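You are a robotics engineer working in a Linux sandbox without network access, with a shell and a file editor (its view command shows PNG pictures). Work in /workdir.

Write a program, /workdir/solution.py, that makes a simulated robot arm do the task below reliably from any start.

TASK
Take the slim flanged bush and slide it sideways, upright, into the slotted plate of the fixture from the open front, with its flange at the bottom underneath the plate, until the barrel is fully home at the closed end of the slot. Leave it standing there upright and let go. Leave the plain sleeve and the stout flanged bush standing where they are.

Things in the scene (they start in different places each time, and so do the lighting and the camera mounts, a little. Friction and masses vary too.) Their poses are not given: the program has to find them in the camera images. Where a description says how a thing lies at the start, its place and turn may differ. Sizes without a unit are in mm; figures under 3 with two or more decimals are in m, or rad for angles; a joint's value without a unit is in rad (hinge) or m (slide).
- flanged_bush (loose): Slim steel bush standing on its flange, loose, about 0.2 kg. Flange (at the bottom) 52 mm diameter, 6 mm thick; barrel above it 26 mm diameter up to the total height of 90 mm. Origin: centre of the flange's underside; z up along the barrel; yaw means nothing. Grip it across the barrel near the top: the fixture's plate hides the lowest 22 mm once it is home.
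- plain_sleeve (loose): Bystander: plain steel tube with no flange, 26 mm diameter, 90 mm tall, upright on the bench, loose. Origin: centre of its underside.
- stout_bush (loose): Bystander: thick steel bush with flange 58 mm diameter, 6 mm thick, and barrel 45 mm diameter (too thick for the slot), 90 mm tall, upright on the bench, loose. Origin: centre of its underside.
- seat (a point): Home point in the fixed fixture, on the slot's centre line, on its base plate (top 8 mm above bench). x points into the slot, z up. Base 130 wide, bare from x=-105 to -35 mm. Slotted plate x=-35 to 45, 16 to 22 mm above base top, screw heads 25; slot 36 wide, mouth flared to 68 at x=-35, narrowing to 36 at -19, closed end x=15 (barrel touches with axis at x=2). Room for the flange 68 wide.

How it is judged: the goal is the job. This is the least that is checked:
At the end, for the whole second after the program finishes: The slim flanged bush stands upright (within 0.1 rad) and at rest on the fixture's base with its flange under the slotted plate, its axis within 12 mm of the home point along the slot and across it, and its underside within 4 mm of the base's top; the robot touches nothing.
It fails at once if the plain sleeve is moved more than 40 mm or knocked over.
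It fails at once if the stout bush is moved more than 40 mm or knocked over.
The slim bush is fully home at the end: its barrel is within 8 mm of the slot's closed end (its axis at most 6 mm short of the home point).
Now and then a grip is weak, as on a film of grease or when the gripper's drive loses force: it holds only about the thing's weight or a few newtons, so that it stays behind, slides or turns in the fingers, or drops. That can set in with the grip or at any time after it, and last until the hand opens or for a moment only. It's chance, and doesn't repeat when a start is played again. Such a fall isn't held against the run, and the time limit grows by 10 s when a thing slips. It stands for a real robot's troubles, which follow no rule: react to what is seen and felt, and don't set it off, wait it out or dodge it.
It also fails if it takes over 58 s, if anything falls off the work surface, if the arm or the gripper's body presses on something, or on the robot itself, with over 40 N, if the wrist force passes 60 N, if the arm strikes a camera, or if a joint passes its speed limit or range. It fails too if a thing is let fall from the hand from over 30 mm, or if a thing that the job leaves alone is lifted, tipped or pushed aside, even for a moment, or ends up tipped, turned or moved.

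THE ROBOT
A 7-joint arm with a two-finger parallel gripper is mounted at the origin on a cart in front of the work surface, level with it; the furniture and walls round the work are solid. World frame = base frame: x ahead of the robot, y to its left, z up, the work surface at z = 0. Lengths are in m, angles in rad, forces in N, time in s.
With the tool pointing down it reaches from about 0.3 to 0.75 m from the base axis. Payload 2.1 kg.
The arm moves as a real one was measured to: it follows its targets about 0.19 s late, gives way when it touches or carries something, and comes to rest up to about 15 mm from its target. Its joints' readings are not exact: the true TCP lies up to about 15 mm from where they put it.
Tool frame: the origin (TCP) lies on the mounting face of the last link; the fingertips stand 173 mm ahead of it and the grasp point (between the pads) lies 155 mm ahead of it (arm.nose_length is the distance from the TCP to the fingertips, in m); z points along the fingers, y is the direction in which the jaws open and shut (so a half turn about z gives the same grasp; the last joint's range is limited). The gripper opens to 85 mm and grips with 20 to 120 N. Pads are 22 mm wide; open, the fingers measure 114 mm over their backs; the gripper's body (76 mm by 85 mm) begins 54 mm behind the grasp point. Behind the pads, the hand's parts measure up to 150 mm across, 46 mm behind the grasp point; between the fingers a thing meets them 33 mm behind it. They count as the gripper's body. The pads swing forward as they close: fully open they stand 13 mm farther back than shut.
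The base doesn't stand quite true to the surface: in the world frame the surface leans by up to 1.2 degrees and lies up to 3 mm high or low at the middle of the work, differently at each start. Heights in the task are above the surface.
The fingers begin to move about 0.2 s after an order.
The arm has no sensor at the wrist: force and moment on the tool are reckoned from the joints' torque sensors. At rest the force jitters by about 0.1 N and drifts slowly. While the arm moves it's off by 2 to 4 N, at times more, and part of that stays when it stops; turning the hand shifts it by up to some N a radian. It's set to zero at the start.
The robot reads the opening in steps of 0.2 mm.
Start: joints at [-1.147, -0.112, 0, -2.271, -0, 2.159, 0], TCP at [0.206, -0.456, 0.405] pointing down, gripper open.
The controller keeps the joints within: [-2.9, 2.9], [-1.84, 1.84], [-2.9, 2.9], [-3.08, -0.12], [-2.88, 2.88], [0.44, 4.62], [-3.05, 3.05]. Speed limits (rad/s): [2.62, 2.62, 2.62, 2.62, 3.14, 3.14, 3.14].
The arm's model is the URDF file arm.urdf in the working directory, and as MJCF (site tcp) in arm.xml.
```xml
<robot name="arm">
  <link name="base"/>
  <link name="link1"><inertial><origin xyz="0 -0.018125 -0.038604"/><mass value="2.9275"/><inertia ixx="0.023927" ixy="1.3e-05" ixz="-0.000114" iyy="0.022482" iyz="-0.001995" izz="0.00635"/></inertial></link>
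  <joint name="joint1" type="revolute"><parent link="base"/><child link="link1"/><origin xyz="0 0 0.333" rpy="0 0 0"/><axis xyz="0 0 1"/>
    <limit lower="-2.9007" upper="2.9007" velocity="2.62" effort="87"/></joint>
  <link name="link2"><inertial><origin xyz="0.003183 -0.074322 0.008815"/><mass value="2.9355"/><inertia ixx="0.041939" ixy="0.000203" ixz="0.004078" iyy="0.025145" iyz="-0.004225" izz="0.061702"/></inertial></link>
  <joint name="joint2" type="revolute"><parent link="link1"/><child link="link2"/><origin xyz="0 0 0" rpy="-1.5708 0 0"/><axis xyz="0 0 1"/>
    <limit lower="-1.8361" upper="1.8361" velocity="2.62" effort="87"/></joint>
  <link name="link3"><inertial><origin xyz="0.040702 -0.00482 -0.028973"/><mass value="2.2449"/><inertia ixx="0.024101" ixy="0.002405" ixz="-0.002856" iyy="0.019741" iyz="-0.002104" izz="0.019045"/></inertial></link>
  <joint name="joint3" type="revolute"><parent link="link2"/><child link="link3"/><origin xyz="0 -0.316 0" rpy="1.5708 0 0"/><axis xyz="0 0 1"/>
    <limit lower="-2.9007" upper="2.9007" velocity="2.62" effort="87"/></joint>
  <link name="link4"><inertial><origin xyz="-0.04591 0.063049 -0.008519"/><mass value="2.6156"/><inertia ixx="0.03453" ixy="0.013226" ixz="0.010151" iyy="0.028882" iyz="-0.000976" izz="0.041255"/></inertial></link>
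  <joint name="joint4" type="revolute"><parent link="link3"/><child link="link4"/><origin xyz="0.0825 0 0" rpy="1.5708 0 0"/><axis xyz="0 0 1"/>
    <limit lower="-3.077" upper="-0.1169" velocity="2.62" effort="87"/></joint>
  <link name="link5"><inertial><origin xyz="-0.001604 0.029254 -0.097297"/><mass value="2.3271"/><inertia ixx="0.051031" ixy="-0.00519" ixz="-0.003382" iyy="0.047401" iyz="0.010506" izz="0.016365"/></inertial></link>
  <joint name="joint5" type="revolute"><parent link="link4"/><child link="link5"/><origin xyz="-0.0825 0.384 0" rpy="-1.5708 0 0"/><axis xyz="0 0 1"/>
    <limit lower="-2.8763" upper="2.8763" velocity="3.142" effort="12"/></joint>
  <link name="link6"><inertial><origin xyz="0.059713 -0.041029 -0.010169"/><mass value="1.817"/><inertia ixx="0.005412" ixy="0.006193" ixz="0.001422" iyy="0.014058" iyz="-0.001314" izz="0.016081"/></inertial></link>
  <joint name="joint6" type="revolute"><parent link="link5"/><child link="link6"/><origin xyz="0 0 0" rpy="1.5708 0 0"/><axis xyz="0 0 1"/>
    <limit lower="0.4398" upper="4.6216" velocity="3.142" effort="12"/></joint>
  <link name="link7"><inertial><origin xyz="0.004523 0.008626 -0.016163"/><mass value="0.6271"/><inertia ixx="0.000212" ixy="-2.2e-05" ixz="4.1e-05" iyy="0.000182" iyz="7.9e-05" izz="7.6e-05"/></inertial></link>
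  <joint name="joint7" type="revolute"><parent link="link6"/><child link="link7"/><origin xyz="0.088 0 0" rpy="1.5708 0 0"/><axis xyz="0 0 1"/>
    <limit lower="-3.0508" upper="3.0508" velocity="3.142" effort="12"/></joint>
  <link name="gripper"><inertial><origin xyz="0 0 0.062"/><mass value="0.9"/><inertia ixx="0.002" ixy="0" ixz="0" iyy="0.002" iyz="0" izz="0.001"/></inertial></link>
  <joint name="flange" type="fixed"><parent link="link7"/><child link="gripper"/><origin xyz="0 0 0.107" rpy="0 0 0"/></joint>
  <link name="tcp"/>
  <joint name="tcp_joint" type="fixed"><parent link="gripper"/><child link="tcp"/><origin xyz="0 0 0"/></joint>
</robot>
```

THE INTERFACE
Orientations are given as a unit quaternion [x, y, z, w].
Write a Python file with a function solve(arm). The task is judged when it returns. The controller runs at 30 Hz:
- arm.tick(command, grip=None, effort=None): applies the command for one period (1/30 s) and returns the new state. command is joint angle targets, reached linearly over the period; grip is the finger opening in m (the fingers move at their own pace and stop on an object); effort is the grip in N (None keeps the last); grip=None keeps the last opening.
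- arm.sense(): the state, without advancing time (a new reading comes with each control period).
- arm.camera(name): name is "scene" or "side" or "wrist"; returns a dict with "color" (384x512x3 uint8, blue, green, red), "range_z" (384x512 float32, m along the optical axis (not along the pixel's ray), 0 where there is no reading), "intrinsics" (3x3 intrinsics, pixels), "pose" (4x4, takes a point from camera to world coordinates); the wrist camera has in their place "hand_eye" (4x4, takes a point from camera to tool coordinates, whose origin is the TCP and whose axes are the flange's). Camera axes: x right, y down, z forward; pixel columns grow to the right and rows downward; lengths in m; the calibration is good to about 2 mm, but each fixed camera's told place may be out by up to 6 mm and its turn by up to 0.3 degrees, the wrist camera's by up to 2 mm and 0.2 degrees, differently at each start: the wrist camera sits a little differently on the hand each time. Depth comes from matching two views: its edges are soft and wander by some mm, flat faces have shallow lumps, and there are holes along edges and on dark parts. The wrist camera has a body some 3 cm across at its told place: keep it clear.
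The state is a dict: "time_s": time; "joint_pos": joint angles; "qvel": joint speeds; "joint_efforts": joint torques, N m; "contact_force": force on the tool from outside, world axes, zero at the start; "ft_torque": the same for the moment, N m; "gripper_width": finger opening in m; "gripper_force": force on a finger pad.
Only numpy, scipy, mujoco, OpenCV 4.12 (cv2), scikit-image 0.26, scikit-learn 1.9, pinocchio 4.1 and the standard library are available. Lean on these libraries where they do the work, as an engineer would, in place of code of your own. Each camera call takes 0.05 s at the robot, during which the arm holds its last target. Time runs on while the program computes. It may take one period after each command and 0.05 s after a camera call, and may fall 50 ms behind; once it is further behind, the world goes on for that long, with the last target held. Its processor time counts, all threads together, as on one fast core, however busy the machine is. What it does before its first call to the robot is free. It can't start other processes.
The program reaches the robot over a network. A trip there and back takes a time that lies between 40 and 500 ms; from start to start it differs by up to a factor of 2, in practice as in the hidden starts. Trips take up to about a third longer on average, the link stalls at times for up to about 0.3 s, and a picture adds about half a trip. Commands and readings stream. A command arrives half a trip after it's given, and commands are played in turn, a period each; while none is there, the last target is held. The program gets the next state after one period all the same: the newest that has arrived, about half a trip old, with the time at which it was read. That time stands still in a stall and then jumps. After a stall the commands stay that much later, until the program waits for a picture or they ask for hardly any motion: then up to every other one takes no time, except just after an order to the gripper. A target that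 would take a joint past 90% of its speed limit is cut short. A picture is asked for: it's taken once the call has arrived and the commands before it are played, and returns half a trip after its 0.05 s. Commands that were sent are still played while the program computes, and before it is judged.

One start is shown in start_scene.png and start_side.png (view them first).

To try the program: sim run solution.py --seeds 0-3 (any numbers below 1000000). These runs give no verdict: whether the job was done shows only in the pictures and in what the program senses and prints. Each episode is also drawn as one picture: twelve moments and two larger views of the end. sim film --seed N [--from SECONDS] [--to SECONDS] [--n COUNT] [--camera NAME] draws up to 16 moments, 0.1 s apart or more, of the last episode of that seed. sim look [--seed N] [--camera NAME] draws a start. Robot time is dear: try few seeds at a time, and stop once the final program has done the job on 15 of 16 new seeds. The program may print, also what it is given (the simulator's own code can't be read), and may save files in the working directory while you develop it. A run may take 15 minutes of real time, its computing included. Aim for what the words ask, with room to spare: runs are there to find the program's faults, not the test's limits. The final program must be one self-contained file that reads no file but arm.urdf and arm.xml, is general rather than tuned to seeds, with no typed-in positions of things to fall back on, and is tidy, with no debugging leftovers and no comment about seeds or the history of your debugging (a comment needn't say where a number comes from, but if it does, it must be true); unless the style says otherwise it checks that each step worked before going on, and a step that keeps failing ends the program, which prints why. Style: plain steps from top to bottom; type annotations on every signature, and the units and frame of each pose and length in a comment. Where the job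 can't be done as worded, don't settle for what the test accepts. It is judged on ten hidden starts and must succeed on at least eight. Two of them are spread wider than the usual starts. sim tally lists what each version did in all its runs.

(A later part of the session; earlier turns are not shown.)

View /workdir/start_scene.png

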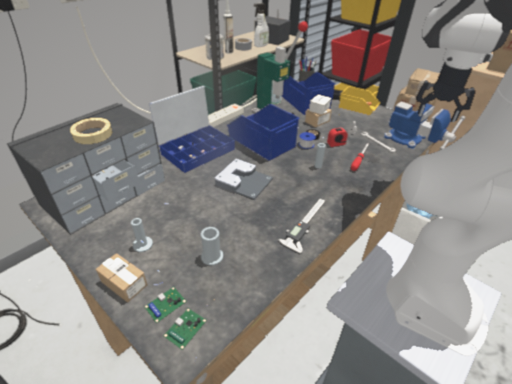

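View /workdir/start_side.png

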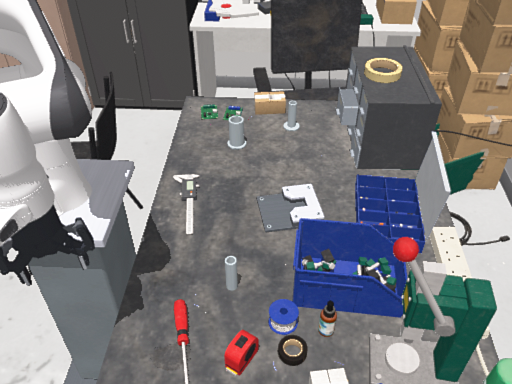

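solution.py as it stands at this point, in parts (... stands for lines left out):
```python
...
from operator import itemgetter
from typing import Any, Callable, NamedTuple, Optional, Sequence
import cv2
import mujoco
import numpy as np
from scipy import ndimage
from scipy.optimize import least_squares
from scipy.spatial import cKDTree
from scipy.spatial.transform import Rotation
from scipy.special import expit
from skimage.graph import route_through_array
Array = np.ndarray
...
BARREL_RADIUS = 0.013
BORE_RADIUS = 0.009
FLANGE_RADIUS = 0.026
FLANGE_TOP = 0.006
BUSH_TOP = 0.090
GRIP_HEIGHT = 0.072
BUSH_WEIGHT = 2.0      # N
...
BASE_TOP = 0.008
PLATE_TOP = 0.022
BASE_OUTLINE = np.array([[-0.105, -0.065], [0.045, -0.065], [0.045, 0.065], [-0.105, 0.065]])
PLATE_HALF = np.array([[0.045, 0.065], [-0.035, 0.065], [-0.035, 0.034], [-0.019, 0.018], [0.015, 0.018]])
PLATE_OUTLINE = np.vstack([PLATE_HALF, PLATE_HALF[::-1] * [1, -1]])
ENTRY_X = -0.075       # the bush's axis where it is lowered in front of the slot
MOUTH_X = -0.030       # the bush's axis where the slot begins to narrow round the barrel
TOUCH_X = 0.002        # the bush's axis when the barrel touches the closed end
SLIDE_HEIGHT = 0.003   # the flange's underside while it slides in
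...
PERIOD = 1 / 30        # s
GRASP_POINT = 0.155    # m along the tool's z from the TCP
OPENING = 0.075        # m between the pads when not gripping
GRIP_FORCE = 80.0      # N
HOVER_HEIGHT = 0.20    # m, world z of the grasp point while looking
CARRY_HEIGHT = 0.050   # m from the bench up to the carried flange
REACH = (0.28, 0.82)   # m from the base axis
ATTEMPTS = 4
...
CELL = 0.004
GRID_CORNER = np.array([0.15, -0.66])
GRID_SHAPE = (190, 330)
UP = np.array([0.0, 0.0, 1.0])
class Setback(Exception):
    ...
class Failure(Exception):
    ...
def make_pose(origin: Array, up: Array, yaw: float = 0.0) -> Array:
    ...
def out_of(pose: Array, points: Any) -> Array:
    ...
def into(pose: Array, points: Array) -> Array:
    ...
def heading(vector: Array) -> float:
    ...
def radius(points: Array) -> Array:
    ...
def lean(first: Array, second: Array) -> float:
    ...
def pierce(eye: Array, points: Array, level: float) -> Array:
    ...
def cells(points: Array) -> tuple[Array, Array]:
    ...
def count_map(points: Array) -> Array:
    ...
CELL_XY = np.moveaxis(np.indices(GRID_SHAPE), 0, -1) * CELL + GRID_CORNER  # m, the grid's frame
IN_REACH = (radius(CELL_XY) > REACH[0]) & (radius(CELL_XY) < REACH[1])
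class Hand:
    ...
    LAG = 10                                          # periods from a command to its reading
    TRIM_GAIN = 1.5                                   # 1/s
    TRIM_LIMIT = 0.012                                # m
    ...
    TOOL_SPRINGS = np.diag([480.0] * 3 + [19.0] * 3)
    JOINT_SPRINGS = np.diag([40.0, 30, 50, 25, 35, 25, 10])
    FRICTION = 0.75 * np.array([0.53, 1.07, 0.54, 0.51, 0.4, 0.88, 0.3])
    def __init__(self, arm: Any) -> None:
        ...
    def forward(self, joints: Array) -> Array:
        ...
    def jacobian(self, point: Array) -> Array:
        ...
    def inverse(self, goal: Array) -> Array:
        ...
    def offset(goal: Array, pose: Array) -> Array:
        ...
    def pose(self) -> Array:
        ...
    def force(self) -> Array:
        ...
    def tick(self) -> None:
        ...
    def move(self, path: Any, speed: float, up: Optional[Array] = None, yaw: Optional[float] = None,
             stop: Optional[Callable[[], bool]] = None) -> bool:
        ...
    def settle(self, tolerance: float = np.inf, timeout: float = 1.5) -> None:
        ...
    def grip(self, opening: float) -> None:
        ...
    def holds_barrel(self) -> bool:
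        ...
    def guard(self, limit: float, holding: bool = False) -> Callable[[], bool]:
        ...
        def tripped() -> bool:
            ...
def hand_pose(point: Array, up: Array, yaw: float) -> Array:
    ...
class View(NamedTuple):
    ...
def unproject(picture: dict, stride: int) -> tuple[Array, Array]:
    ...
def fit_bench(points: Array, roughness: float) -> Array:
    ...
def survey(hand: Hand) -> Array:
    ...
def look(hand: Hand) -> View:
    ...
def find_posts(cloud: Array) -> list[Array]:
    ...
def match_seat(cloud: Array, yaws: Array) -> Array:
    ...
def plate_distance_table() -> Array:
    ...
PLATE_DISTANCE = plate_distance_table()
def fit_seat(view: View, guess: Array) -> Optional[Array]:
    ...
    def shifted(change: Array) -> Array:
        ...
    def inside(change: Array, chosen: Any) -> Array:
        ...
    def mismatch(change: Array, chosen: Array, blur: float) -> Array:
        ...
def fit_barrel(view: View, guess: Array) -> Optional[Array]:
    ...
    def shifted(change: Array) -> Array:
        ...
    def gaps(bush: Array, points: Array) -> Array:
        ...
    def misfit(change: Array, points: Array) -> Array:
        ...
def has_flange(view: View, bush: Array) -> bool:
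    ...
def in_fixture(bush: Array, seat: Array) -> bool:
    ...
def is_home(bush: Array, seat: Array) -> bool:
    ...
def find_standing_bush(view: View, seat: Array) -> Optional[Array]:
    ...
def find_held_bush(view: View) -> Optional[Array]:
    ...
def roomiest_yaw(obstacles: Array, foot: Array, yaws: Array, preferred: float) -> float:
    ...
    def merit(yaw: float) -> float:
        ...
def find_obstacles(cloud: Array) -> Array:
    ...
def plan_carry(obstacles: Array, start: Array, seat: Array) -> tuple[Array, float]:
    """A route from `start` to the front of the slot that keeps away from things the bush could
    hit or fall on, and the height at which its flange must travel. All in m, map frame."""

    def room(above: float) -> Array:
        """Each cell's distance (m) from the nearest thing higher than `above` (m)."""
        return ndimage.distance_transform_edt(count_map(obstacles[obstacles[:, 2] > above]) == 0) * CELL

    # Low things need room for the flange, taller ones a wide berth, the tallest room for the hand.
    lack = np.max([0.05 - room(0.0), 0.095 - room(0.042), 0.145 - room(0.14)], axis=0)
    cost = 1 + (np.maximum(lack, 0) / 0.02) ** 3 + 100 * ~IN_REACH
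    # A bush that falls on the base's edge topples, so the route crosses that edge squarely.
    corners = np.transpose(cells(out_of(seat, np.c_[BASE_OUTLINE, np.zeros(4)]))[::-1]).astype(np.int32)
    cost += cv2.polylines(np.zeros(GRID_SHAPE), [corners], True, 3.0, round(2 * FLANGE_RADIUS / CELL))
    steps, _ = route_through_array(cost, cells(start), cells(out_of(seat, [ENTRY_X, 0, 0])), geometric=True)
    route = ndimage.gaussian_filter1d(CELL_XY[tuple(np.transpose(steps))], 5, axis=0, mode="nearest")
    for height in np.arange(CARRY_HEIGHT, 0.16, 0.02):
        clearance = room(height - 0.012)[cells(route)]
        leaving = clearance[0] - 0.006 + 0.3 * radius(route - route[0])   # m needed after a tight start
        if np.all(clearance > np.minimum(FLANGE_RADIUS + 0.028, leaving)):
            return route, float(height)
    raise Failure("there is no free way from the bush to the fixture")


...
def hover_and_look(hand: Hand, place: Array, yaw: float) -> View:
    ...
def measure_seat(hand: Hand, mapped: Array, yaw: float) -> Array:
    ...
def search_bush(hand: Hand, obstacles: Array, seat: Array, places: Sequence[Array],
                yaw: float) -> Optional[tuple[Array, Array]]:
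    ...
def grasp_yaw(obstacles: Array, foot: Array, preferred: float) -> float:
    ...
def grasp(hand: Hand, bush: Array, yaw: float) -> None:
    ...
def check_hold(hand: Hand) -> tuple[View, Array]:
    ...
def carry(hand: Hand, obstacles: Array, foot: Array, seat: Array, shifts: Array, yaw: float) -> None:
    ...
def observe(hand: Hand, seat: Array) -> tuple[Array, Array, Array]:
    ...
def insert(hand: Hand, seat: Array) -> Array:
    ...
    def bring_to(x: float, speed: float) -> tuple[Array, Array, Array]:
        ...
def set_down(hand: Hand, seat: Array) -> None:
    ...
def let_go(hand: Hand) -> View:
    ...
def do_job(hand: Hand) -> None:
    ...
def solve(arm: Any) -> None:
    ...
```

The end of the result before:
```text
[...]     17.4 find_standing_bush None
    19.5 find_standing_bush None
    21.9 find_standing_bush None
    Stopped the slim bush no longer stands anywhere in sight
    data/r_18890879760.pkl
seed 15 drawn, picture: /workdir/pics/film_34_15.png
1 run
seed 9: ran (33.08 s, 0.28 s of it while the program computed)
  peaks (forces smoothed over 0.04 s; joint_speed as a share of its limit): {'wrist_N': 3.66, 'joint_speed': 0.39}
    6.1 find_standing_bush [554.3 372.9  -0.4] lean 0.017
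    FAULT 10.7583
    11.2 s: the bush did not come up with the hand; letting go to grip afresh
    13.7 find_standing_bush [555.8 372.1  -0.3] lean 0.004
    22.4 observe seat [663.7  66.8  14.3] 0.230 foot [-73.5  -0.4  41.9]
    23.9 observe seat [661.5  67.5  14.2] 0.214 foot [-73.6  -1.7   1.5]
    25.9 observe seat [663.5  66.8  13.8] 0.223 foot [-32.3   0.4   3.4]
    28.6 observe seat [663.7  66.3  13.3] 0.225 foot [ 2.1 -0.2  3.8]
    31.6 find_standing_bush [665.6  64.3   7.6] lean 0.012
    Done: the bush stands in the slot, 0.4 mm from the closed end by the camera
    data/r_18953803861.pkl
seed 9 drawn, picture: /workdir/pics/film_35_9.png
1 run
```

```bash
cd /workdir; sim film --seed 15 --from 13.8 --to 14.9 --n 12 --camera wrist; cp $(ls -t pics/part* | head -1) m.png
```

View /workdir/m.png

```text
picture: /workdir/pics/part_2_15.png
```

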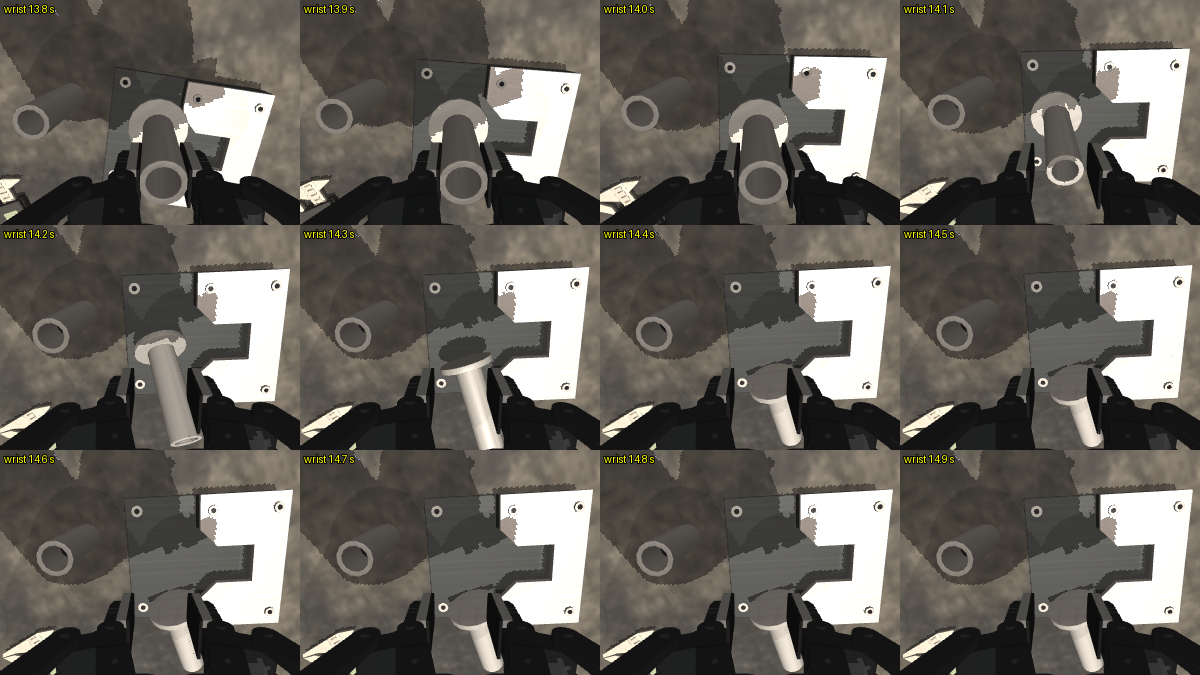

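```bash
cd /workdir; sed -i 's/\[0.05 - room(0.0)/[0.065 - room(0.0)/' solution.py; cat solution.py; awk 'length>120' solution.py
```

```text
"""Slide the slim flanged bush into the fixture's slot and leave it standing there.

Units: m, rad, N, s throughout. A pose is a 4x4 matrix that takes points from
its own frame to the frame named in its comment. The frames:
  world  the robot's base frame as the joint readings and the wrist camera give it
  map    x, y as the fixed cameras give them (up to 3 cm from world), z above the bench
  hand   the tool's axes with the origin at the grasp point between the pads
  bench  origin on the work surface, z along its normal; fitted for each picture
  seat   origin at the home point on the fixture's base, x into the slot, z up
  bush   origin in the middle of the flange's underside, z up the barrel
"""
from operator import itemgetter
from typing import Any, Callable, NamedTuple, Optional, Sequence

import cv2
import mujoco
import numpy as np
from scipy import ndimage
from scipy.optimize import least_squares
from scipy.spatial import cKDTree
from scipy.spatial.transform import Rotation
from scipy.special import expit
from skimage.graph import route_through_array

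Array = np.ndarray

# The slim bush (m, bush frame).
BARREL_RADIUS = 0.013
BORE_RADIUS = 0.009
FLANGE_RADIUS = 0.026
FLANGE_TOP = 0.006
BUSH_TOP = 0.090
GRIP_HEIGHT = 0.072
BUSH_WEIGHT = 2.0      # N

# The fixture (m, seat frame, except that BASE_TOP is above the bench).
BASE_TOP = 0.008
PLATE_TOP = 0.022
BASE_OUTLINE = np.array([[-0.105, -0.065], [0.045, -0.065], [0.045, 0.065], [-0.105, 0.065]])
PLATE_HALF = np.array([[0.045, 0.065], [-0.035, 0.065], [-0.035, 0.034], [-0.019, 0.018], [0.015, 0.018]])
PLATE_OUTLINE = np.vstack([PLATE_HALF, PLATE_HALF[::-1] * [1, -1]])
ENTRY_X = -0.075       # the bush's axis where it is lowered in front of the slot
MOUTH_X = -0.030       # the bush's axis where the slot begins to narrow round the barrel
TOUCH_X = 0.002        # the bush's axis when the barrel touches the closed end
SLIDE_HEIGHT = 0.003   # the flange's underside while it slides in

# The hand and how it moves.
PERIOD = 1 / 30        # s
GRASP_POINT = 0.155    # m along the tool's z from the TCP
OPENING = 0.075        # m between the pads when not gripping
GRIP_FORCE = 80.0      # N
HOVER_HEIGHT = 0.20    # m, world z of the grasp point while looking
CARRY_HEIGHT = 0.050   # m from the bench up to the carried flange
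REACH = (0.28, 0.82)   # m from the base axis
ATTEMPTS = 4

# The grid that maps of the bench are drawn on (m; map or bench frame).
CELL = 0.004
GRID_CORNER = np.array([0.15, -0.66])
GRID_SHAPE = (190, 330)

UP = np.array([0.0, 0.0, 1.0])


class Setback(Exception):
    """A step did not work; letting go and gripping afresh may mend it."""


class Failure(Exception):
    """The job cannot go on."""


# ---------------------------------------------------------------- geometry

def make_pose(origin: Array, up: Array, yaw: float = 0.0) -> Array:
    """The pose at `origin` (m) with z along `up` and x heading `yaw` (rad), in their frame."""
    z = up / np.linalg.norm(up)
    y = np.cross(z, [np.cos(yaw), np.sin(yaw), 0.0])
    y /= np.linalg.norm(y)
    return np.vstack([np.column_stack([np.cross(y, z), y, z, origin]), [0, 0, 0, 1]])


def out_of(pose: Array, points: Any) -> Array:
    """Take points (m) from the pose's own frame to the frame the pose is given in."""
    return np.asarray(points) @ pose[:3, :3].T + pose[:3, 3]


def into(pose: Array, points: Array) -> Array:
    """Take points (m) from the frame the pose is given in to the pose's own frame."""
    return (points - pose[:3, 3]) @ pose[:3, :3]


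def heading(vector: Array) -> float:
    """The direction (rad) of a vector about z."""
    return float(np.arctan2(vector[1], vector[0]))


def radius(points: Array) -> Array:
    """The distance (m) of points from their frame's z axis."""
    return np.hypot(points[..., 0], points[..., 1])


def lean(first: Array, second: Array) -> float:
    """The angle (rad) between the lines of the z axes of two poses in one frame."""
    return float(np.arccos(min(1.0, abs(first[:3, 2] @ second[:3, 2]))))


def pierce(eye: Array, points: Array, level: float) -> Array:
    """Where the rays from `eye` through `points` pass z = `level` (all in m, in one frame)."""
    return eye + (points - eye) * ((level - eye[2]) / (points[:, 2] - eye[2]))[:, None]


def cells(points: Array) -> tuple[Array, Array]:
    """The grid's rows and columns under points (m, the grid's frame)."""
    index = np.rint((points[..., :2] - GRID_CORNER) / CELL).astype(int)
    return tuple(np.clip(index, 0, np.array(GRID_SHAPE) - 1).T)


def count_map(points: Array) -> Array:
    """The number of points (m, the grid's frame) over each cell of the grid."""
    flat = np.ravel_multi_index(cells(points), GRID_SHAPE)
    return np.bincount(flat, minlength=np.prod(GRID_SHAPE)).reshape(GRID_SHAPE)


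CELL_XY = np.moveaxis(np.indices(GRID_SHAPE), 0, -1) * CELL + GRID_CORNER  # m, the grid's frame
IN_REACH = (radius(CELL_XY) > REACH[0]) & (radius(CELL_XY) < REACH[1])


# ------------------------------------------------------------------ motion

class Hand:
    """Moves the grasp point in the world frame, trimming out the arm's sag and friction."""

    LAG = 10                                          # periods from a command to its reading
    TRIM_GAIN = 1.5                                   # 1/s
    TRIM_LIMIT = 0.012                                # m
    # The arm acts like springs at the tool (N/m, N m/rad) and in the joints (N m/rad) that
    # pull against dry friction (N m). Only part of the friction is made up for, to stay stable.
    TOOL_SPRINGS = np.diag([480.0] * 3 + [19.0] * 3)
    JOINT_SPRINGS = np.diag([40.0, 30, 50, 25, 35, 25, 10])
    FRICTION = 0.75 * np.array([0.53, 1.07, 0.54, 0.51, 0.4, 0.88, 0.3])

    def __init__(self, arm: Any) -> None:
        self.arm = arm
        self.model = mujoco.MjModel.from_xml_path("arm.xml")
        self.data = mujoco.MjData(self.model)
        self.state = arm.sense()
        self.joints = np.array(self.state["joint_pos"])     # the goal as joint angles, rad
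        start = self.pose()
        # The goal in the world frame: grasp point (m), direction of the hand's -z, yaw (rad).
        self.point, self.up, self.yaw = start[:3, 3], -start[:3, 2], heading(start[:3, 0])
        self.assist = np.zeros(7)                           # torques against friction, N m
        self.trim = np.zeros(3)                             # learnt shift of the goal, m, world axes
        self.opening = OPENING

    def forward(self, joints: Array) -> Array:
        """The hand's pose (world frame) at the given joint angles (rad)."""
        self.data.qpos[:] = joints
        mujoco.mj_kinematics(self.model, self.data)
        mujoco.mj_comPos(self.model, self.data)
        pose = np.eye(4)
        pose[:3, :3] = self.data.site("tcp").xmat.reshape(3, 3)
        pose[:3, 3] = self.data.site("tcp").xpos + GRASP_POINT * pose[:3, 2]
        return pose

    def jacobian(self, point: Array) -> Array:
        """The Jacobian (world axes) of a point (m, world frame) of the hand, as last put by `forward`."""
        result = np.zeros((6, 7))
        mujoco.mj_jac(self.model, self.data, result[:3], result[3:], point.copy(), self.model.body("gripper").id)
        return result

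    def inverse(self, goal: Array) -> Array:
        """Joint angles (rad) a period's step toward a pose of the hand (world frame); joint 3 stays put."""
        joints = self.joints.copy()
        for _ in range(3):
            pose = self.forward(joints)
            jacobian = self.jacobian(pose[:3, 3]) * [1, 1, 0, 1, 1, 1, 1]
            damped = jacobian @ jacobian.T + 1e-4 * np.eye(6)
            joints += jacobian.T @ np.linalg.solve(damped, self.offset(goal, pose))
        joints = self.joints + np.clip(joints - self.joints, -2.0 * PERIOD, 2.0 * PERIOD)
        return np.clip(joints, *(self.model.jnt_range + [0.08, -0.08]).T)

    @staticmethod
    def offset(goal: Array, pose: Array) -> Array:
        """The shift (m) and rotation vector (rad) from `pose` to `goal`, world axes."""
        turn = Rotation.from_matrix(goal[:3, :3] @ pose[:3, :3].T)
        return np.r_[goal[:3, 3] - pose[:3, 3], turn.as_rotvec()]

    def pose(self) -> Array:
        """The hand's pose (world frame) by the newest joint readings."""
        return self.forward(self.state["joint_pos"])

    def force(self) -> Array:
        """The newest force on the tool (N, world axes)."""
        return np.array(self.state["contact_force"])

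    def tick(self) -> None:
        """Command the goal for one period, making up for friction and the bush's weight."""
        self.joints = self.inverse(hand_pose(self.point, self.up, self.yaw))
        expected = self.state["joint_pos"] + 0.15 * self.state["qvel"]
        self.assist += 0.25 * (self.FRICTION * np.tanh((self.joints - expected) / 0.003) - self.assist)
        jacobian = self.jacobian(self.data.site("tcp").xpos)
        springs = jacobian.T @ self.TOOL_SPRINGS @ jacobian + self.JOINT_SPRINGS
        torques = self.assist + jacobian[2] * BUSH_WEIGHT * self.holds_barrel()
        command = self.joints + np.linalg.solve(springs, torques) + np.linalg.pinv(jacobian)[:, :3] @ self.trim
        self.state = self.arm.tick(command, grip=self.opening, effort=GRIP_FORCE)

    def move(self, path: Any, speed: float, up: Optional[Array] = None, yaw: Optional[float] = None,
             stop: Optional[Callable[[], bool]] = None) -> bool:
        """Go to a point or along several (m, world frame) at a mean `speed` (m/s), turning to
        `up` and `yaw` (rad) on the way. Returns False if `stop` cut the move short."""
        path = np.vstack([self.point, path])
        along = np.r_[0, np.cumsum(np.linalg.norm(np.diff(path, axis=0), axis=1))]
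        first_up, first_yaw = self.up, self.yaw
        tip = np.zeros(3) if up is None else up - first_up
        turn = 0.0 if yaw is None else yaw - first_yaw
        duration = max(along[-1] / speed, 2.2 * np.sqrt(along[-1]), abs(turn), 3 * np.linalg.norm(tip), 0.2)
        for phase in np.linspace(0, np.pi, int(duration / PERIOD) + 2)[1:]:
            share = (1 - np.cos(phase)) / 2
            self.point = np.array([np.interp(share * along[-1], along, axis) for axis in path.T])
            self.up, self.yaw = first_up + share * tip, first_yaw + share * turn
            self.tick()
            if stop is not None and stop():
                return False
        return True

    def settle(self, tolerance: float = np.inf, timeout: float = 1.5) -> None:
        """Wait, at most `timeout` (s), until the arm rests within `tolerance` (m) of the goal."""
        for count in range(int(timeout / PERIOD)):
            self.tick()
            if count >= self.LAG and np.abs(self.state["qvel"]).max() < 0.025:
                error = self.point - self.pose()[:3, 3]
                if np.linalg.norm(error) < tolerance:
                    return
                self.trim = np.clip(self.trim + self.TRIM_GAIN * PERIOD * error, -self.TRIM_LIMIT, self.TRIM_LIMIT)

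    def grip(self, opening: float) -> None:
        """Send the fingers to `opening` (m) and wait until they have moved and stopped."""
        self.opening = opening
        first = last = self.state["gripper_width"]
        moved_at = self.state["time_s"]
        for _ in range(int(2.5 / PERIOD)):
            self.tick()
            width = self.state["gripper_width"]
            if abs(width - last) > 0.0005:
                last, moved_at = width, self.state["time_s"]
            stopped = abs(width - first) > 0.005 and self.state["time_s"] - moved_at > 0.2
            if stopped or abs(width - opening) < 0.003:
                return

    def holds_barrel(self) -> bool:
        """Whether the fingers squeeze something as thick as the slim barrel."""
        return (abs(self.state["gripper_width"] - 2 * BARREL_RADIUS) < 0.005
                and self.state["gripper_force"] > GRIP_FORCE / 8)

    def guard(self, limit: float, holding: bool = False) -> Callable[[], bool]:
        """A stop for `move`: the force changes by `limit` (N) or, if `holding`, the grip fails."""
        before = self.force()

        def tripped() -> bool:
            return np.linalg.norm(self.force() - before) > limit or (holding and not self.holds_barrel())

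        return tripped


def hand_pose(point: Array, up: Array, yaw: float) -> Array:
    """The pose (world frame) of a hand at `point` (m) that points against `up`, at `yaw` (rad)."""
    return make_pose(point, up, yaw) @ np.diag([1.0, -1.0, -1.0, 1.0])


# -------------------------------------------------------------- perception

class View(NamedTuple):
    """One picture from the wrist camera; all in the world frame, m."""
    points: Array   # what is seen, without the fingers
    eye: Array      # the camera's place
    hand: Array     # the hand's pose
    bench: Array    # the bench's pose


def unproject(picture: dict, stride: int) -> tuple[Array, Array]:
    """Every `stride`th pixel's point (m, camera frame), and which of them have a reading."""
    depth = picture["range_z"][::stride, ::stride]
    (fx, _, cx), (_, fy, cy), _ = picture["intrinsics"]
    rows, columns = np.indices(depth.shape) * stride
    return np.dstack([(columns - cx) / fx * depth, (rows - cy) / fy * depth, depth]), depth > 0


def fit_bench(points: Array, roughness: float) -> Array:
    """The bench's pose in the points' frame: the plane near z = 0 that has many points
    within `roughness` (m) of it and few below it."""
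    points = points[np.abs(points[:, 2]) < 0.04]
    if len(points) < 1000:
        raise Failure("the bench is not in the picture")
    random = np.random.default_rng(0)
    points = random.choice(points, 2000)
    terms, z = np.c_[points[:, :2], np.ones(len(points))], points[:, 2]
    triples = random.integers(len(points), size=(150, 3))
    heights = z - (np.linalg.pinv(terms[triples]) @ z[triples, None])[..., 0] @ terms.T
    height = heights[np.argmax((np.abs(heights) < roughness).sum(1) - 3 * (heights < -roughness).sum(1))]
    for _ in range(3):
        flat = np.abs(height) < roughness
        plane = np.linalg.lstsq(terms[flat], z[flat], rcond=None)[0]
        height = z - terms @ plane
    return make_pose(plane[2] * UP, np.r_[-plane[:2], 1.0])


def survey(hand: Hand) -> Array:
    """What the two fixed cameras see on the bench: points (m, map frame)."""
    clouds = []
    for name in ("scene", "side"):
        picture = hand.arm.camera(name)
        points, valid = unproject(picture, 1)
        points = out_of(np.array(picture["pose"]), points[valid])
        points = points[((points[:, :2] > CELL_XY[0, 0]) & (points[:, :2] < CELL_XY[-1, -1])).all(1)]
        points = into(fit_bench(points[IN_REACH[cells(points)]], 0.004), points)
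        clouds.append(points[(points[:, 2] > -0.01) & (points[:, 2] < 0.35)])
    cloud = np.vstack(clouds)
    own_hand = (radius(cloud - hand.point) < 0.12) & (cloud[:, 2] > hand.point[2] - 0.06)
    return cloud[~own_hand]
< truncated lines 321-475 >
...o(seat, bush[:3, 3])
    return abs(x - TOUCH_X) < 0.004 and abs(y) < 0.008 and abs(z) < 0.003 and lean(bush, seat) < 0.07


def find_standing_bush(view: View, seat: Array) -> Optional[Array]:
    """The slim bush's pose if it stands somewhere in the view (it and `seat`: world frame)."""
    points = into(view.bench, view.points)
    tops = points[points[:, 2] > BUSH_TOP - 0.012]
    labels = ndimage.label(count_map(tops) > 0, np.ones((3, 3)))[0][cells(tops)]
    for label in np.flatnonzero(np.bincount(labels) > 60):
        top = tops[labels == label]
        level = np.percentile(top[:, 2], 80)
        middle = top[top[:, 2] > level - 0.006].mean(0)
        if level < BUSH_TOP + 0.025 and np.percentile(radius(top - middle), 80) < BARREL_RADIUS + 0.004:
            bush = fit_barrel(view, view.bench @ make_pose(np.r_[middle[:2], level - BUSH_TOP], UP))
            if bush is not None and (in_fixture(bush, seat) or has_flange(view, bush)):
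                return bush
    return None


def find_held_bush(view: View) -> Optional[Array]:
    """The pose (world frame) of the slim bush if it is between the fingers."""
    points = into(view.hand, view.points)
    points = points[(np.abs(points[:, :2]) < [0.03, 0.025]).all(1) & (points[:, 2] < 0.04)]
    if len(points) < 100:
        return None
    rim = points[points[:, 2] < np.percentile(points[:, 2], 10) + 0.003].mean(0)
    foot = out_of(view.hand, rim + BUSH_TOP * UP)
    return fit_barrel(view, make_pose(foot, -view.hand[:3, 2]))


# ---------------------------------------------------------------- planning

def roomiest_yaw(obstacles: Array, foot: Array, yaws: Array, preferred: float) -> float:
    """Of `yaws` (rad), the one that leaves the open hand room over a bush at `foot`, and
    is near `preferred`. `obstacles` and `foot` are in m, map frame."""
    # Fingers, knuckles, body and camera: middle x, half sizes in x and y (m, hand frame),
    # and the height above the bench (m) from which a thing is in their way.
    parts = ((0.0, 0.015, 0.055, 0.04), (0.0, 0.022, 0.075, 0.085),
             (0.0, 0.043, 0.043, 0.11), (-0.07, 0.02, 0.03, 0.16))
    nearby = obstacles - foot * [1, 1, 0]
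    nearby = nearby[(radius(nearby) > 0.04) & (radius(nearby) < 0.14)]

    def merit(yaw: float) -> float:
        room = 0.035
        points = into(make_pose(np.zeros(3), UP, yaw), nearby)
        for middle, half_x, half_y, bottom in parts:
            outside = np.abs(points[points[:, 2] > bottom, :2] - [middle, 0]) - [half_x, half_y]
            room = outside.max(1).min(initial=room)
        return room - 0.004 * abs(yaw - preferred)

    yaws = heading(foot) + (yaws - heading(foot) + np.pi) % (2 * np.pi) - np.pi
    return float(max(yaws[np.abs(yaws - heading(foot)) < 2.5], key=merit))


def find_obstacles(cloud: Array) -> Array:
    """The points (m, map frame) that stand above the fixture's base, without stray readings."""
    points = cloud[cloud[:, 2] > 0.02]
    distances, _ = cKDTree(points).query(points, k=5)
    return points[distances[:, -1] < 0.009]


def plan_carry(obstacles: Array, start: Array, seat: Array) -> tuple[Array, float]:
    """A route from `start` to the front of the slot that keeps away from things the bush could
    hit or fall on, and the height at which its flange must travel. All in m, map frame."""

    def room(above: float) -> Array:
        """Each cell's distance (m) from the nearest thing higher than `above` (m)."""
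        return ndimage.distance_transform_edt(count_map(obstacles[obstacles[:, 2] > above]) == 0) * CELL

    # Low things need room for the flange, taller ones a wide berth, the tallest room for the hand.
    lack = np.max([0.065 - room(0.0), 0.095 - room(0.042), 0.145 - room(0.14)], axis=0)
    cost = 1 + (np.maximum(lack, 0) / 0.02) ** 3 + 100 * ~IN_REACH
    # A bush that falls on the base's edge topples, so the route crosses that edge squarely.
    corners = np.transpose(cells(out_of(seat, np.c_[BASE_OUTLINE, np.zeros(4)]))[::-1]).astype(np.int32)
    cost += cv2.polylines(np.zeros(GRID_SHAPE), [corners], True, 3.0, round(2 * FLANGE_RADIUS / CELL))
    steps, _ = route_through_array(cost, cells(start), cells(out_of(seat, [ENTRY_X, 0, 0])), geometric=True)
    route = ndimage.gaussian_filter1d(CELL_XY[tuple(np.transpose(steps))], 5, axis=0, mode="nearest")
    for height in np.arange(CARRY_HEIGHT, 0.16, 0.02):
        clearance = room(height - 0.012)[cells(route)]
        leaving = clearance[0] - 0.006 + 0.3 * radius(route - route[0])   # m needed after a tight start
        if np.all(clearance > np.minimum(FLANGE_RADIUS + 0.028, leaving)):
            return route, float(height)
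    raise Failure("there is no free way from the bush to the fixture")


# ------------------------------------------------------------------- steps

def hover_and_look(hand: Hand, place: Array, yaw: float) -> View:
    """Look down on `place` (m, world frame) with the hand at `yaw` (rad)."""
    if hand.point[2] < HOVER_HEIGHT - 0.04:
        hand.move(hand.point + hand.up * (HOVER_HEIGHT - hand.point[2]), 0.2)
    hand.move(np.r_[place[:2] * min(1.0, 0.73 / radius(place)), HOVER_HEIGHT], 0.3, UP, yaw)
    hand.settle()
    return look(hand)


def measure_seat(hand: Hand, mapped: Array, yaw: float) -> Array:
    """The seat's pose (world frame) seen from above its `mapped` pose, the hand at `yaw` (rad)."""
    for _ in range(2):
        view = hover_and_look(hand, out_of(mapped, [-0.02, 0, 0]), yaw)
        rough = match_seat(into(view.bench, view.points), heading(mapped[:3, 0]) + np.linspace(-0.3, 0.3, 7))
        seat = fit_seat(view, view.bench @ rough)
        if seat is not None:
            return seat
    raise Failure("the wrist camera cannot make out the slotted plate")


def search_bush(hand: Hand, obstacles: Array, seat: Array, places: Sequence[Array],
                yaw: float) -> Optional[tuple[Array, Array]]:
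    """Look at `places` (m, map frame) in turn, the hand as near `yaw` (rad) as there is room.
    Returns the slim bush's pose (world frame) and the place nearest to it."""
    for place in places:
        view = hover_and_look(hand, place, grasp_yaw(obstacles, place, yaw))
        bush = find_standing_bush(view, seat)
        if bush is not None:
            return bush, places[np.argmin(radius(np.array(places) - bush[:3, 3]))]
    return None


def grasp_yaw(obstacles: Array, foot: Array, preferred: float) -> float:
    """The hand's yaw (rad) for gripping a bush at `foot` (m, map frame)."""
    return roomiest_yaw(obstacles, foot, preferred + np.radians(np.arange(0, 360, 15)), preferred)


def grasp(hand: Hand, bush: Array, yaw: float) -> None:
    """Grip the bush (pose in the world frame) near its top, coming down its axis at `yaw` (rad)."""
    point, above = out_of(bush, [GRIP_HEIGHT * UP, (GRIP_HEIGHT + 0.055) * UP])   # m, world frame
    if radius(above - hand.point) > 0.04 or abs(yaw - hand.yaw) > 0.3:
        hand.move(np.r_[above[:2], hand.point[2]], 0.2, yaw=yaw)
    hand.move(above, 0.15, bush[:3, 2], yaw)
    if not hand.move(point, 0.07, stop=hand.guard(15.0)):
        raise Setback("the hand met something on its way down to the bush")
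    hand.settle(0.002)
    bush = find_held_bush(look(hand))
    if bush is None:
        raise Setback("the bush is not between the fingers")
    point = out_of(bush, GRIP_HEIGHT * UP)
    if np.linalg.norm(point - hand.pose()[:3, 3]) > 0.0025:
        hand.move(point, 0.03)
        hand.settle(0.002)
    hand.grip(0.0)
    if not hand.holds_barrel():
        raise Setback("the fingers have no firm hold of the barrel")


def check_hold(hand: Hand) -> tuple[View, Array]:
    """A fresh view and the held bush's pose (world frame), if it still sits well in the fingers."""
    view = look(hand)
    bush = find_held_bush(view)
    if bush is None or not hand.holds_barrel():
        raise Setback("the bush is no longer held")
    shift = into(view.hand, out_of(bush, GRIP_HEIGHT * UP))
    if np.abs(shift).max() > 0.01 or lean(bush, view.hand) > 0.08:
        raise Setback("the bush has slipped in the fingers")
    return view, bush


def carry(hand: Hand, obstacles: Array, foot: Array, seat: Array, shifts: Array, yaw: float) -> None:
    """Lift the bush from `foot` (m, world frame) and bring it over the front of the fixture, the
    hand at `yaw` (rad). `shifts` (m) lead from map to world at the bush and at the fixture."""
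    entry = out_of(seat, [ENTRY_X, 0, -BASE_TOP])
    route, height = plan_carry(obstacles, foot - shifts[0], make_pose(-shifts[1], UP) @ seat)
    path = np.c_[route + np.linspace(*shifts[:, :2], len(route)),
                 np.linspace(min(foot[2], entry[2] + 0.006), entry[2], len(route)) + height + GRIP_HEIGHT]
    if not hand.move(np.r_[hand.point[:2], path[0, 2]], 0.08, stop=hand.guard(20.0, holding=True)):
        raise Setback("the bush did not come up with the hand")
    hand.settle()
    check_hold(hand)
    end = entry + (height + GRIP_HEIGHT) * seat[:3, 2]
    if not hand.move([*path, end], 0.13, seat[:3, 2], yaw, stop=hand.guard(15.0, holding=True)):
        raise Setback("the bush met something on the way" if hand.holds_barrel() else "the grip failed on the way")
    hand.settle()


def observe(hand: Hand, seat: Array) -> tuple[Array, Array, Array]:
    """From one picture: the seat's pose (world frame), the held bush's foot (m, seat frame),
    and the way from that foot to the grasp point (m, world axes)."""
    view, bush = check_hold(hand)
    seen = fit_seat(view, seat)
    if seen is None:
        raise Setback("the slotted plate cannot be made out")
    return seen, into(seen, bush[:3, 3]), view.hand[:3, 3] - bush[:3, 3]


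def insert(hand: Hand, seat: Array) -> Array:
    """Lower the held bush in front of the slot, slide it to the closed end and stand it on the
    base. Takes and returns the seat's pose (world frame), measured anew on the way."""
    seat, foot, reach = observe(hand, seat)

    def bring_to(x: float, speed: float) -> tuple[Array, Array, Array]:
        """Move the foot to `x` (m, seat frame) on the centre line at `speed` (m/s), and observe."""
        point = out_of(seat, [x, 0, SLIDE_HEIGHT]) + reach
        if not hand.move(point, speed, seat[:3, 2], stop=hand.guard(15.0, holding=True)):
            raise Setback("the bush caught on the fixture" if hand.holds_barrel() else "the grip failed")
        hand.settle(0.002, timeout=1.2)
        return observe(hand, seat)

    for _ in range(4):
        seat, foot, reach = bring_to(ENTRY_X if foot[2] > 0.013 else foot[0], 0.05)
        if abs(foot[1]) < 0.004 and abs(foot[2] - SLIDE_HEIGHT) < 0.0035:
            break
    else:
        raise Setback("the bush will not line up with the slot")

    if foot[0] < MOUTH_X - 0.01:
        seat, foot, reach = bring_to(MOUTH_X, 0.035)
    for overtravel in (0.002, 0.004, 0.007):
        seat, foot, reach = bring_to(TOUCH_X + overtravel, 0.025)
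        if foot[0] > TOUCH_X - 0.002:
            break
    else:
        raise Setback("the bush stops short of the closed end")

    hand.move(out_of(seat, [TOUCH_X + overtravel, 0, -0.002]) + reach, 0.015, stop=hand.guard(8.0))
    hand.settle()
    return seat


def set_down(hand: Hand, seat: Array) -> None:
    """Stand a bush that is still in the fingers on whatever lies below (`seat`: pose, world frame)."""
    hand.settle()
    if abs(hand.state["gripper_width"] - 2 * BARREL_RADIUS) > 0.008:
        return
    view = look(hand)
    bush = find_held_bush(view)
    if bush is None:
        bush = make_pose(out_of(view.hand, GRIP_HEIGHT * UP), hand.up)
    up = view.bench[:3, 2]
    righting = Rotation.align_vectors([up], [bush[:3, 2]])[0]
    over_base = cv2.pointPolygonTest(BASE_OUTLINE.astype(np.float32), tuple(into(seat, bush[:3, 3])[:2]), True) > -0.02
    drop = into(view.bench, bush[:3, 3])[2] - BASE_TOP * over_base
    point = bush[:3, 3] - drop * up + righting.apply(view.hand[:3, 3] - bush[:3, 3])
    hand.move(point, 0.05, righting.apply(-view.hand[:3, 2]), stop=hand.guard(10.0))
    hand.settle(0.002, timeout=0.7)


def let_go(hand: Hand) -> View:
    """Open the fingers, rise clear of the bush and look down."""
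    hand.grip(OPENING)
    if hand.state["gripper_width"] < OPENING - 0.015:
        raise Failure("the fingers do not open")
    hand.trim = np.zeros(3)
    hand.move(hand.point + hand.up * max(0.0, HOVER_HEIGHT - 0.03 - hand.point[2]), 0.12)
    hand.settle()
    return look(hand)


def do_job(hand: Hand) -> None:
    """The whole job; raises Failure if it cannot be finished."""
    # 1. Map the bench with the fixed cameras.
    cloud = survey(hand)
    obstacles = find_obstacles(cloud)
    mapped_seat = match_seat(cloud, np.radians(np.arange(0, 360, 12)))

    # 2. Measure the fixture. The jaws will open along the slot, so that a pad pushes the bush in.
    across = heading(mapped_seat[:3, 0]) + np.array([-np.pi / 2, np.pi / 2])
    slot_yaw = roomiest_yaw(obstacles, mapped_seat[:3, 3], across, hand.yaw)
    seat = measure_seat(hand, mapped_seat, slot_yaw)

    # 3. Tell the slim bush from the other two.
    found = search_bush(hand, obstacles, seat, find_posts(cloud)[:4], slot_yaw)
    if found is None:
        raise Failure("no slim flanged bush stands on the bench")
    bush, mapped_foot = found
    obstacles = obstacles[radius(obstacles - mapped_foot) > 0.04]
    shifts = np.array([bush[:3, 3] - mapped_foot, seat[:3, 3] - mapped_seat[:3, 3]])

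    for _ in range(ATTEMPTS):
        # 4. Grip it, carry it to the fixture and slide it home.
        try:
            if in_fixture(bush, seat):
                grasp(hand, bush, slot_yaw)
            else:
                grasp(hand, bush, grasp_yaw(obstacles, bush[:3, 3] - shifts[0], slot_yaw))
                carry(hand, obstacles, bush[:3, 3], seat, shifts, slot_yaw)
            seat = insert(hand, seat)
        except Setback as setback:
            print(f"{hand.state['time_s']:.1f} s: {setback}; letting go to grip afresh")
            set_down(hand, seat)

        # 5. Let go and see where it stands.
        view = let_go(hand)
        bush = find_standing_bush(view, seat)
        if bush is None:
            found = search_bush(hand, obstacles, seat, find_posts(survey(hand))[:3], slot_yaw)
            if found is None:
                raise Failure("the slim bush no longer stands anywhere in sight")
            bush, view = found[0], look(hand)
        seen = fit_seat(view, seat) if in_fixture(bush, seat) else None
        if seen is not None and is_home(bush, seen):
            gap = TOUCH_X - into(seen, bush[:3, 3])[0]
            print(f"Done: the bush stands in the slot, {1000 * gap:.1f} mm from the closed end by the camera")
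            return
    raise Failure(f"the bush is not home after {ATTEMPTS} attempts")


def solve(arm: Any) -> None:
    """Do the job, or print why it was given up."""
    try:
        do_job(Hand(arm))
    except Failure as failure:
        print(f"Stopped: {failure}")
```

```bash
cd /workdir; python - <<'E'
s=open('solution.py').read()
def rep(a,b):
    global s
    assert s.count(a)==1,a
    s=s.replace(a,b)
rep('''    hand.settle()
    if abs(hand.state["gripper_width"] - 2 * BARREL_RADIUS) > 0.008:
        return
    view = look(hand)
''','''    hand.settle()
    view = look(hand)
    if abs(hand.state["gripper_width"] - 2 * BARREL_RADIUS) > 0.008:
        return
''')
rep('''    over_base = cv2.pointPolygonTest(BASE_OUTLINE.astype(np.float32), tuple(into(seat, bush[:3, 3])[:2]), True) > -0.02
    drop = into(view.bench, bush[:3, 3])[2] - BASE_TOP * over_base
    point = bush[:3, 3] - drop * up + righting.apply(view.hand[:3, 3] - bush[:3, 3])
''','''    foot = bush[:3, 3]                                                     # m, world frame
    over_base = cv2.pointPolygonTest(BASE_OUTLINE.astype(np.float32), tuple(into(seat, foot)[:2]), True) > -0.02
    height = into(view.bench, foot)[2] - BASE_TOP * over_base              # m above what lies below
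    point = foot - height * up + righting.apply(view.hand[:3, 3] - foot)   # m, world frame
''')
rep("    entry = out_of(seat, [ENTRY_X, 0, -BASE_TOP])\n","    entry = out_of(seat, [ENTRY_X, 0, -BASE_TOP])   # m, world frame, at the bench's level\n")
rep("    path = np.c_[route +","    # The grasp point's path (m, world frame).\n    path = np.c_[route +")
rep("    end = entry + (height + GRIP_HEIGHT) * seat[:3, 2]\n","    end = entry + (height + GRIP_HEIGHT) * seat[:3, 2]   # m, world frame\n")
rep("# 1. Map the bench with the fixed cameras.","# 1. Map the bench with the fixed cameras (m, map frame).")
rep("    seat = measure_seat(hand, mapped_seat, slot_yaw)\n","    seat = measure_seat(hand, mapped_seat, slot_yaw)   # pose, world frame\n")
rep("    bush, mapped_foot = found\n","    bush, mapped_foot = found                          # pose, world frame; m, map frame\n")
rep("seat[:3, 3] - mapped_seat[:3, 3]])\n","seat[:3, 3] - mapped_seat[:3, 3]])   # m, map to world\n")
rep("# the bush's axis where the slot begins to narrow round the barrel","# the bush's axis at the check in the flared mouth")
open('solution.py','w').write(s)
E
sim run solution.py --seeds 100-107 | grep -v -e printed -e drawn
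```

```text
seed 100: ran (26.07 s, 0.23 s of it while the program computed)
  peaks (forces smoothed over 0.04 s; joint_speed as a share of its limit): {'wrist_N': 4.24, 'joint_speed': 0.57}
    Done: the bush stands in the slot, -0.1 mm from the closed end by the camera
seed 101: ran (30.76 s, 0.22 s of it while the program computed)
  peaks (forces smoothed over 0.04 s; joint_speed as a share of its limit): {'wrist_N': 4.17, 'joint_speed': 0.64}
    Done: the bush stands in the slot, 0.6 mm from the closed end by the camera
seed 102: ran (54.57 s, 0.15 s of it while the program computed)
  peaks (forces smoothed over 0.04 s; joint_speed as a share of its limit): {'wrist_N': 10.19, 'joint_speed': 0.45}
    11.6 s: the fingers have no firm hold of the barrel; letting go to grip afresh
    23.3 s: the fingers have no firm hold of the barrel; letting go to grip afresh
    35.3 s: the fingers have no firm hold of the barrel; letting go to grip afresh
    47.3 s: the fingers have no firm hold of the barrel; letting go to grip afresh
    Stopped: the bush is not home after 4 attempts
seed 103: ran (29.36 s, 0.18 s of it while the program computed)
  peaks (forces smoothed over 0.04 s; joint_speed as a share of its limit): {'wrist_N': 5.08, 'joint_speed': 0.41}
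    Done: the bush stands in the slot, 0.6 mm from the closed end by the camera
seed 104: ran (27.99 s, 0.28 s of it while the program computed)
  peaks (forces smoothed over 0.04 s; joint_speed as a share of its limit): {'wrist_N': 3.48, 'joint_speed': 0.46}
    Done: the bush stands in the slot, 0.3 mm from the closed end by the camera
seed 105: ran (24.82 s, 0.19 s of it while the program computed)
  peaks (forces smoothed over 0.04 s; joint_speed as a share of its limit): {'wrist_N': 3.07, 'joint_speed': 0.43}
    Done: the bush stands in the slot, 0.3 mm from the closed end by the camera
seed 106: ran (26.26 s, 0.25 s of it while the program computed)
  peaks (forces smoothed over 0.04 s; joint_speed as a share of its limit): {'wrist_N': 3.11, 'joint_speed': 0.44}
    Done: the bush stands in the slot, -0.3 mm from the closed end by the camera
seed 107: ran (22.78 s, 0.25 s of it while the program computed)
  peaks (forces smoothed over 0.04 s; joint_speed as a share of its limit): {'wrist_N': 2.95, 'joint_speed': 0.38}
    Done: the bush stands in the slot, 0.5 mm from the closed end by the camera
8 run
```

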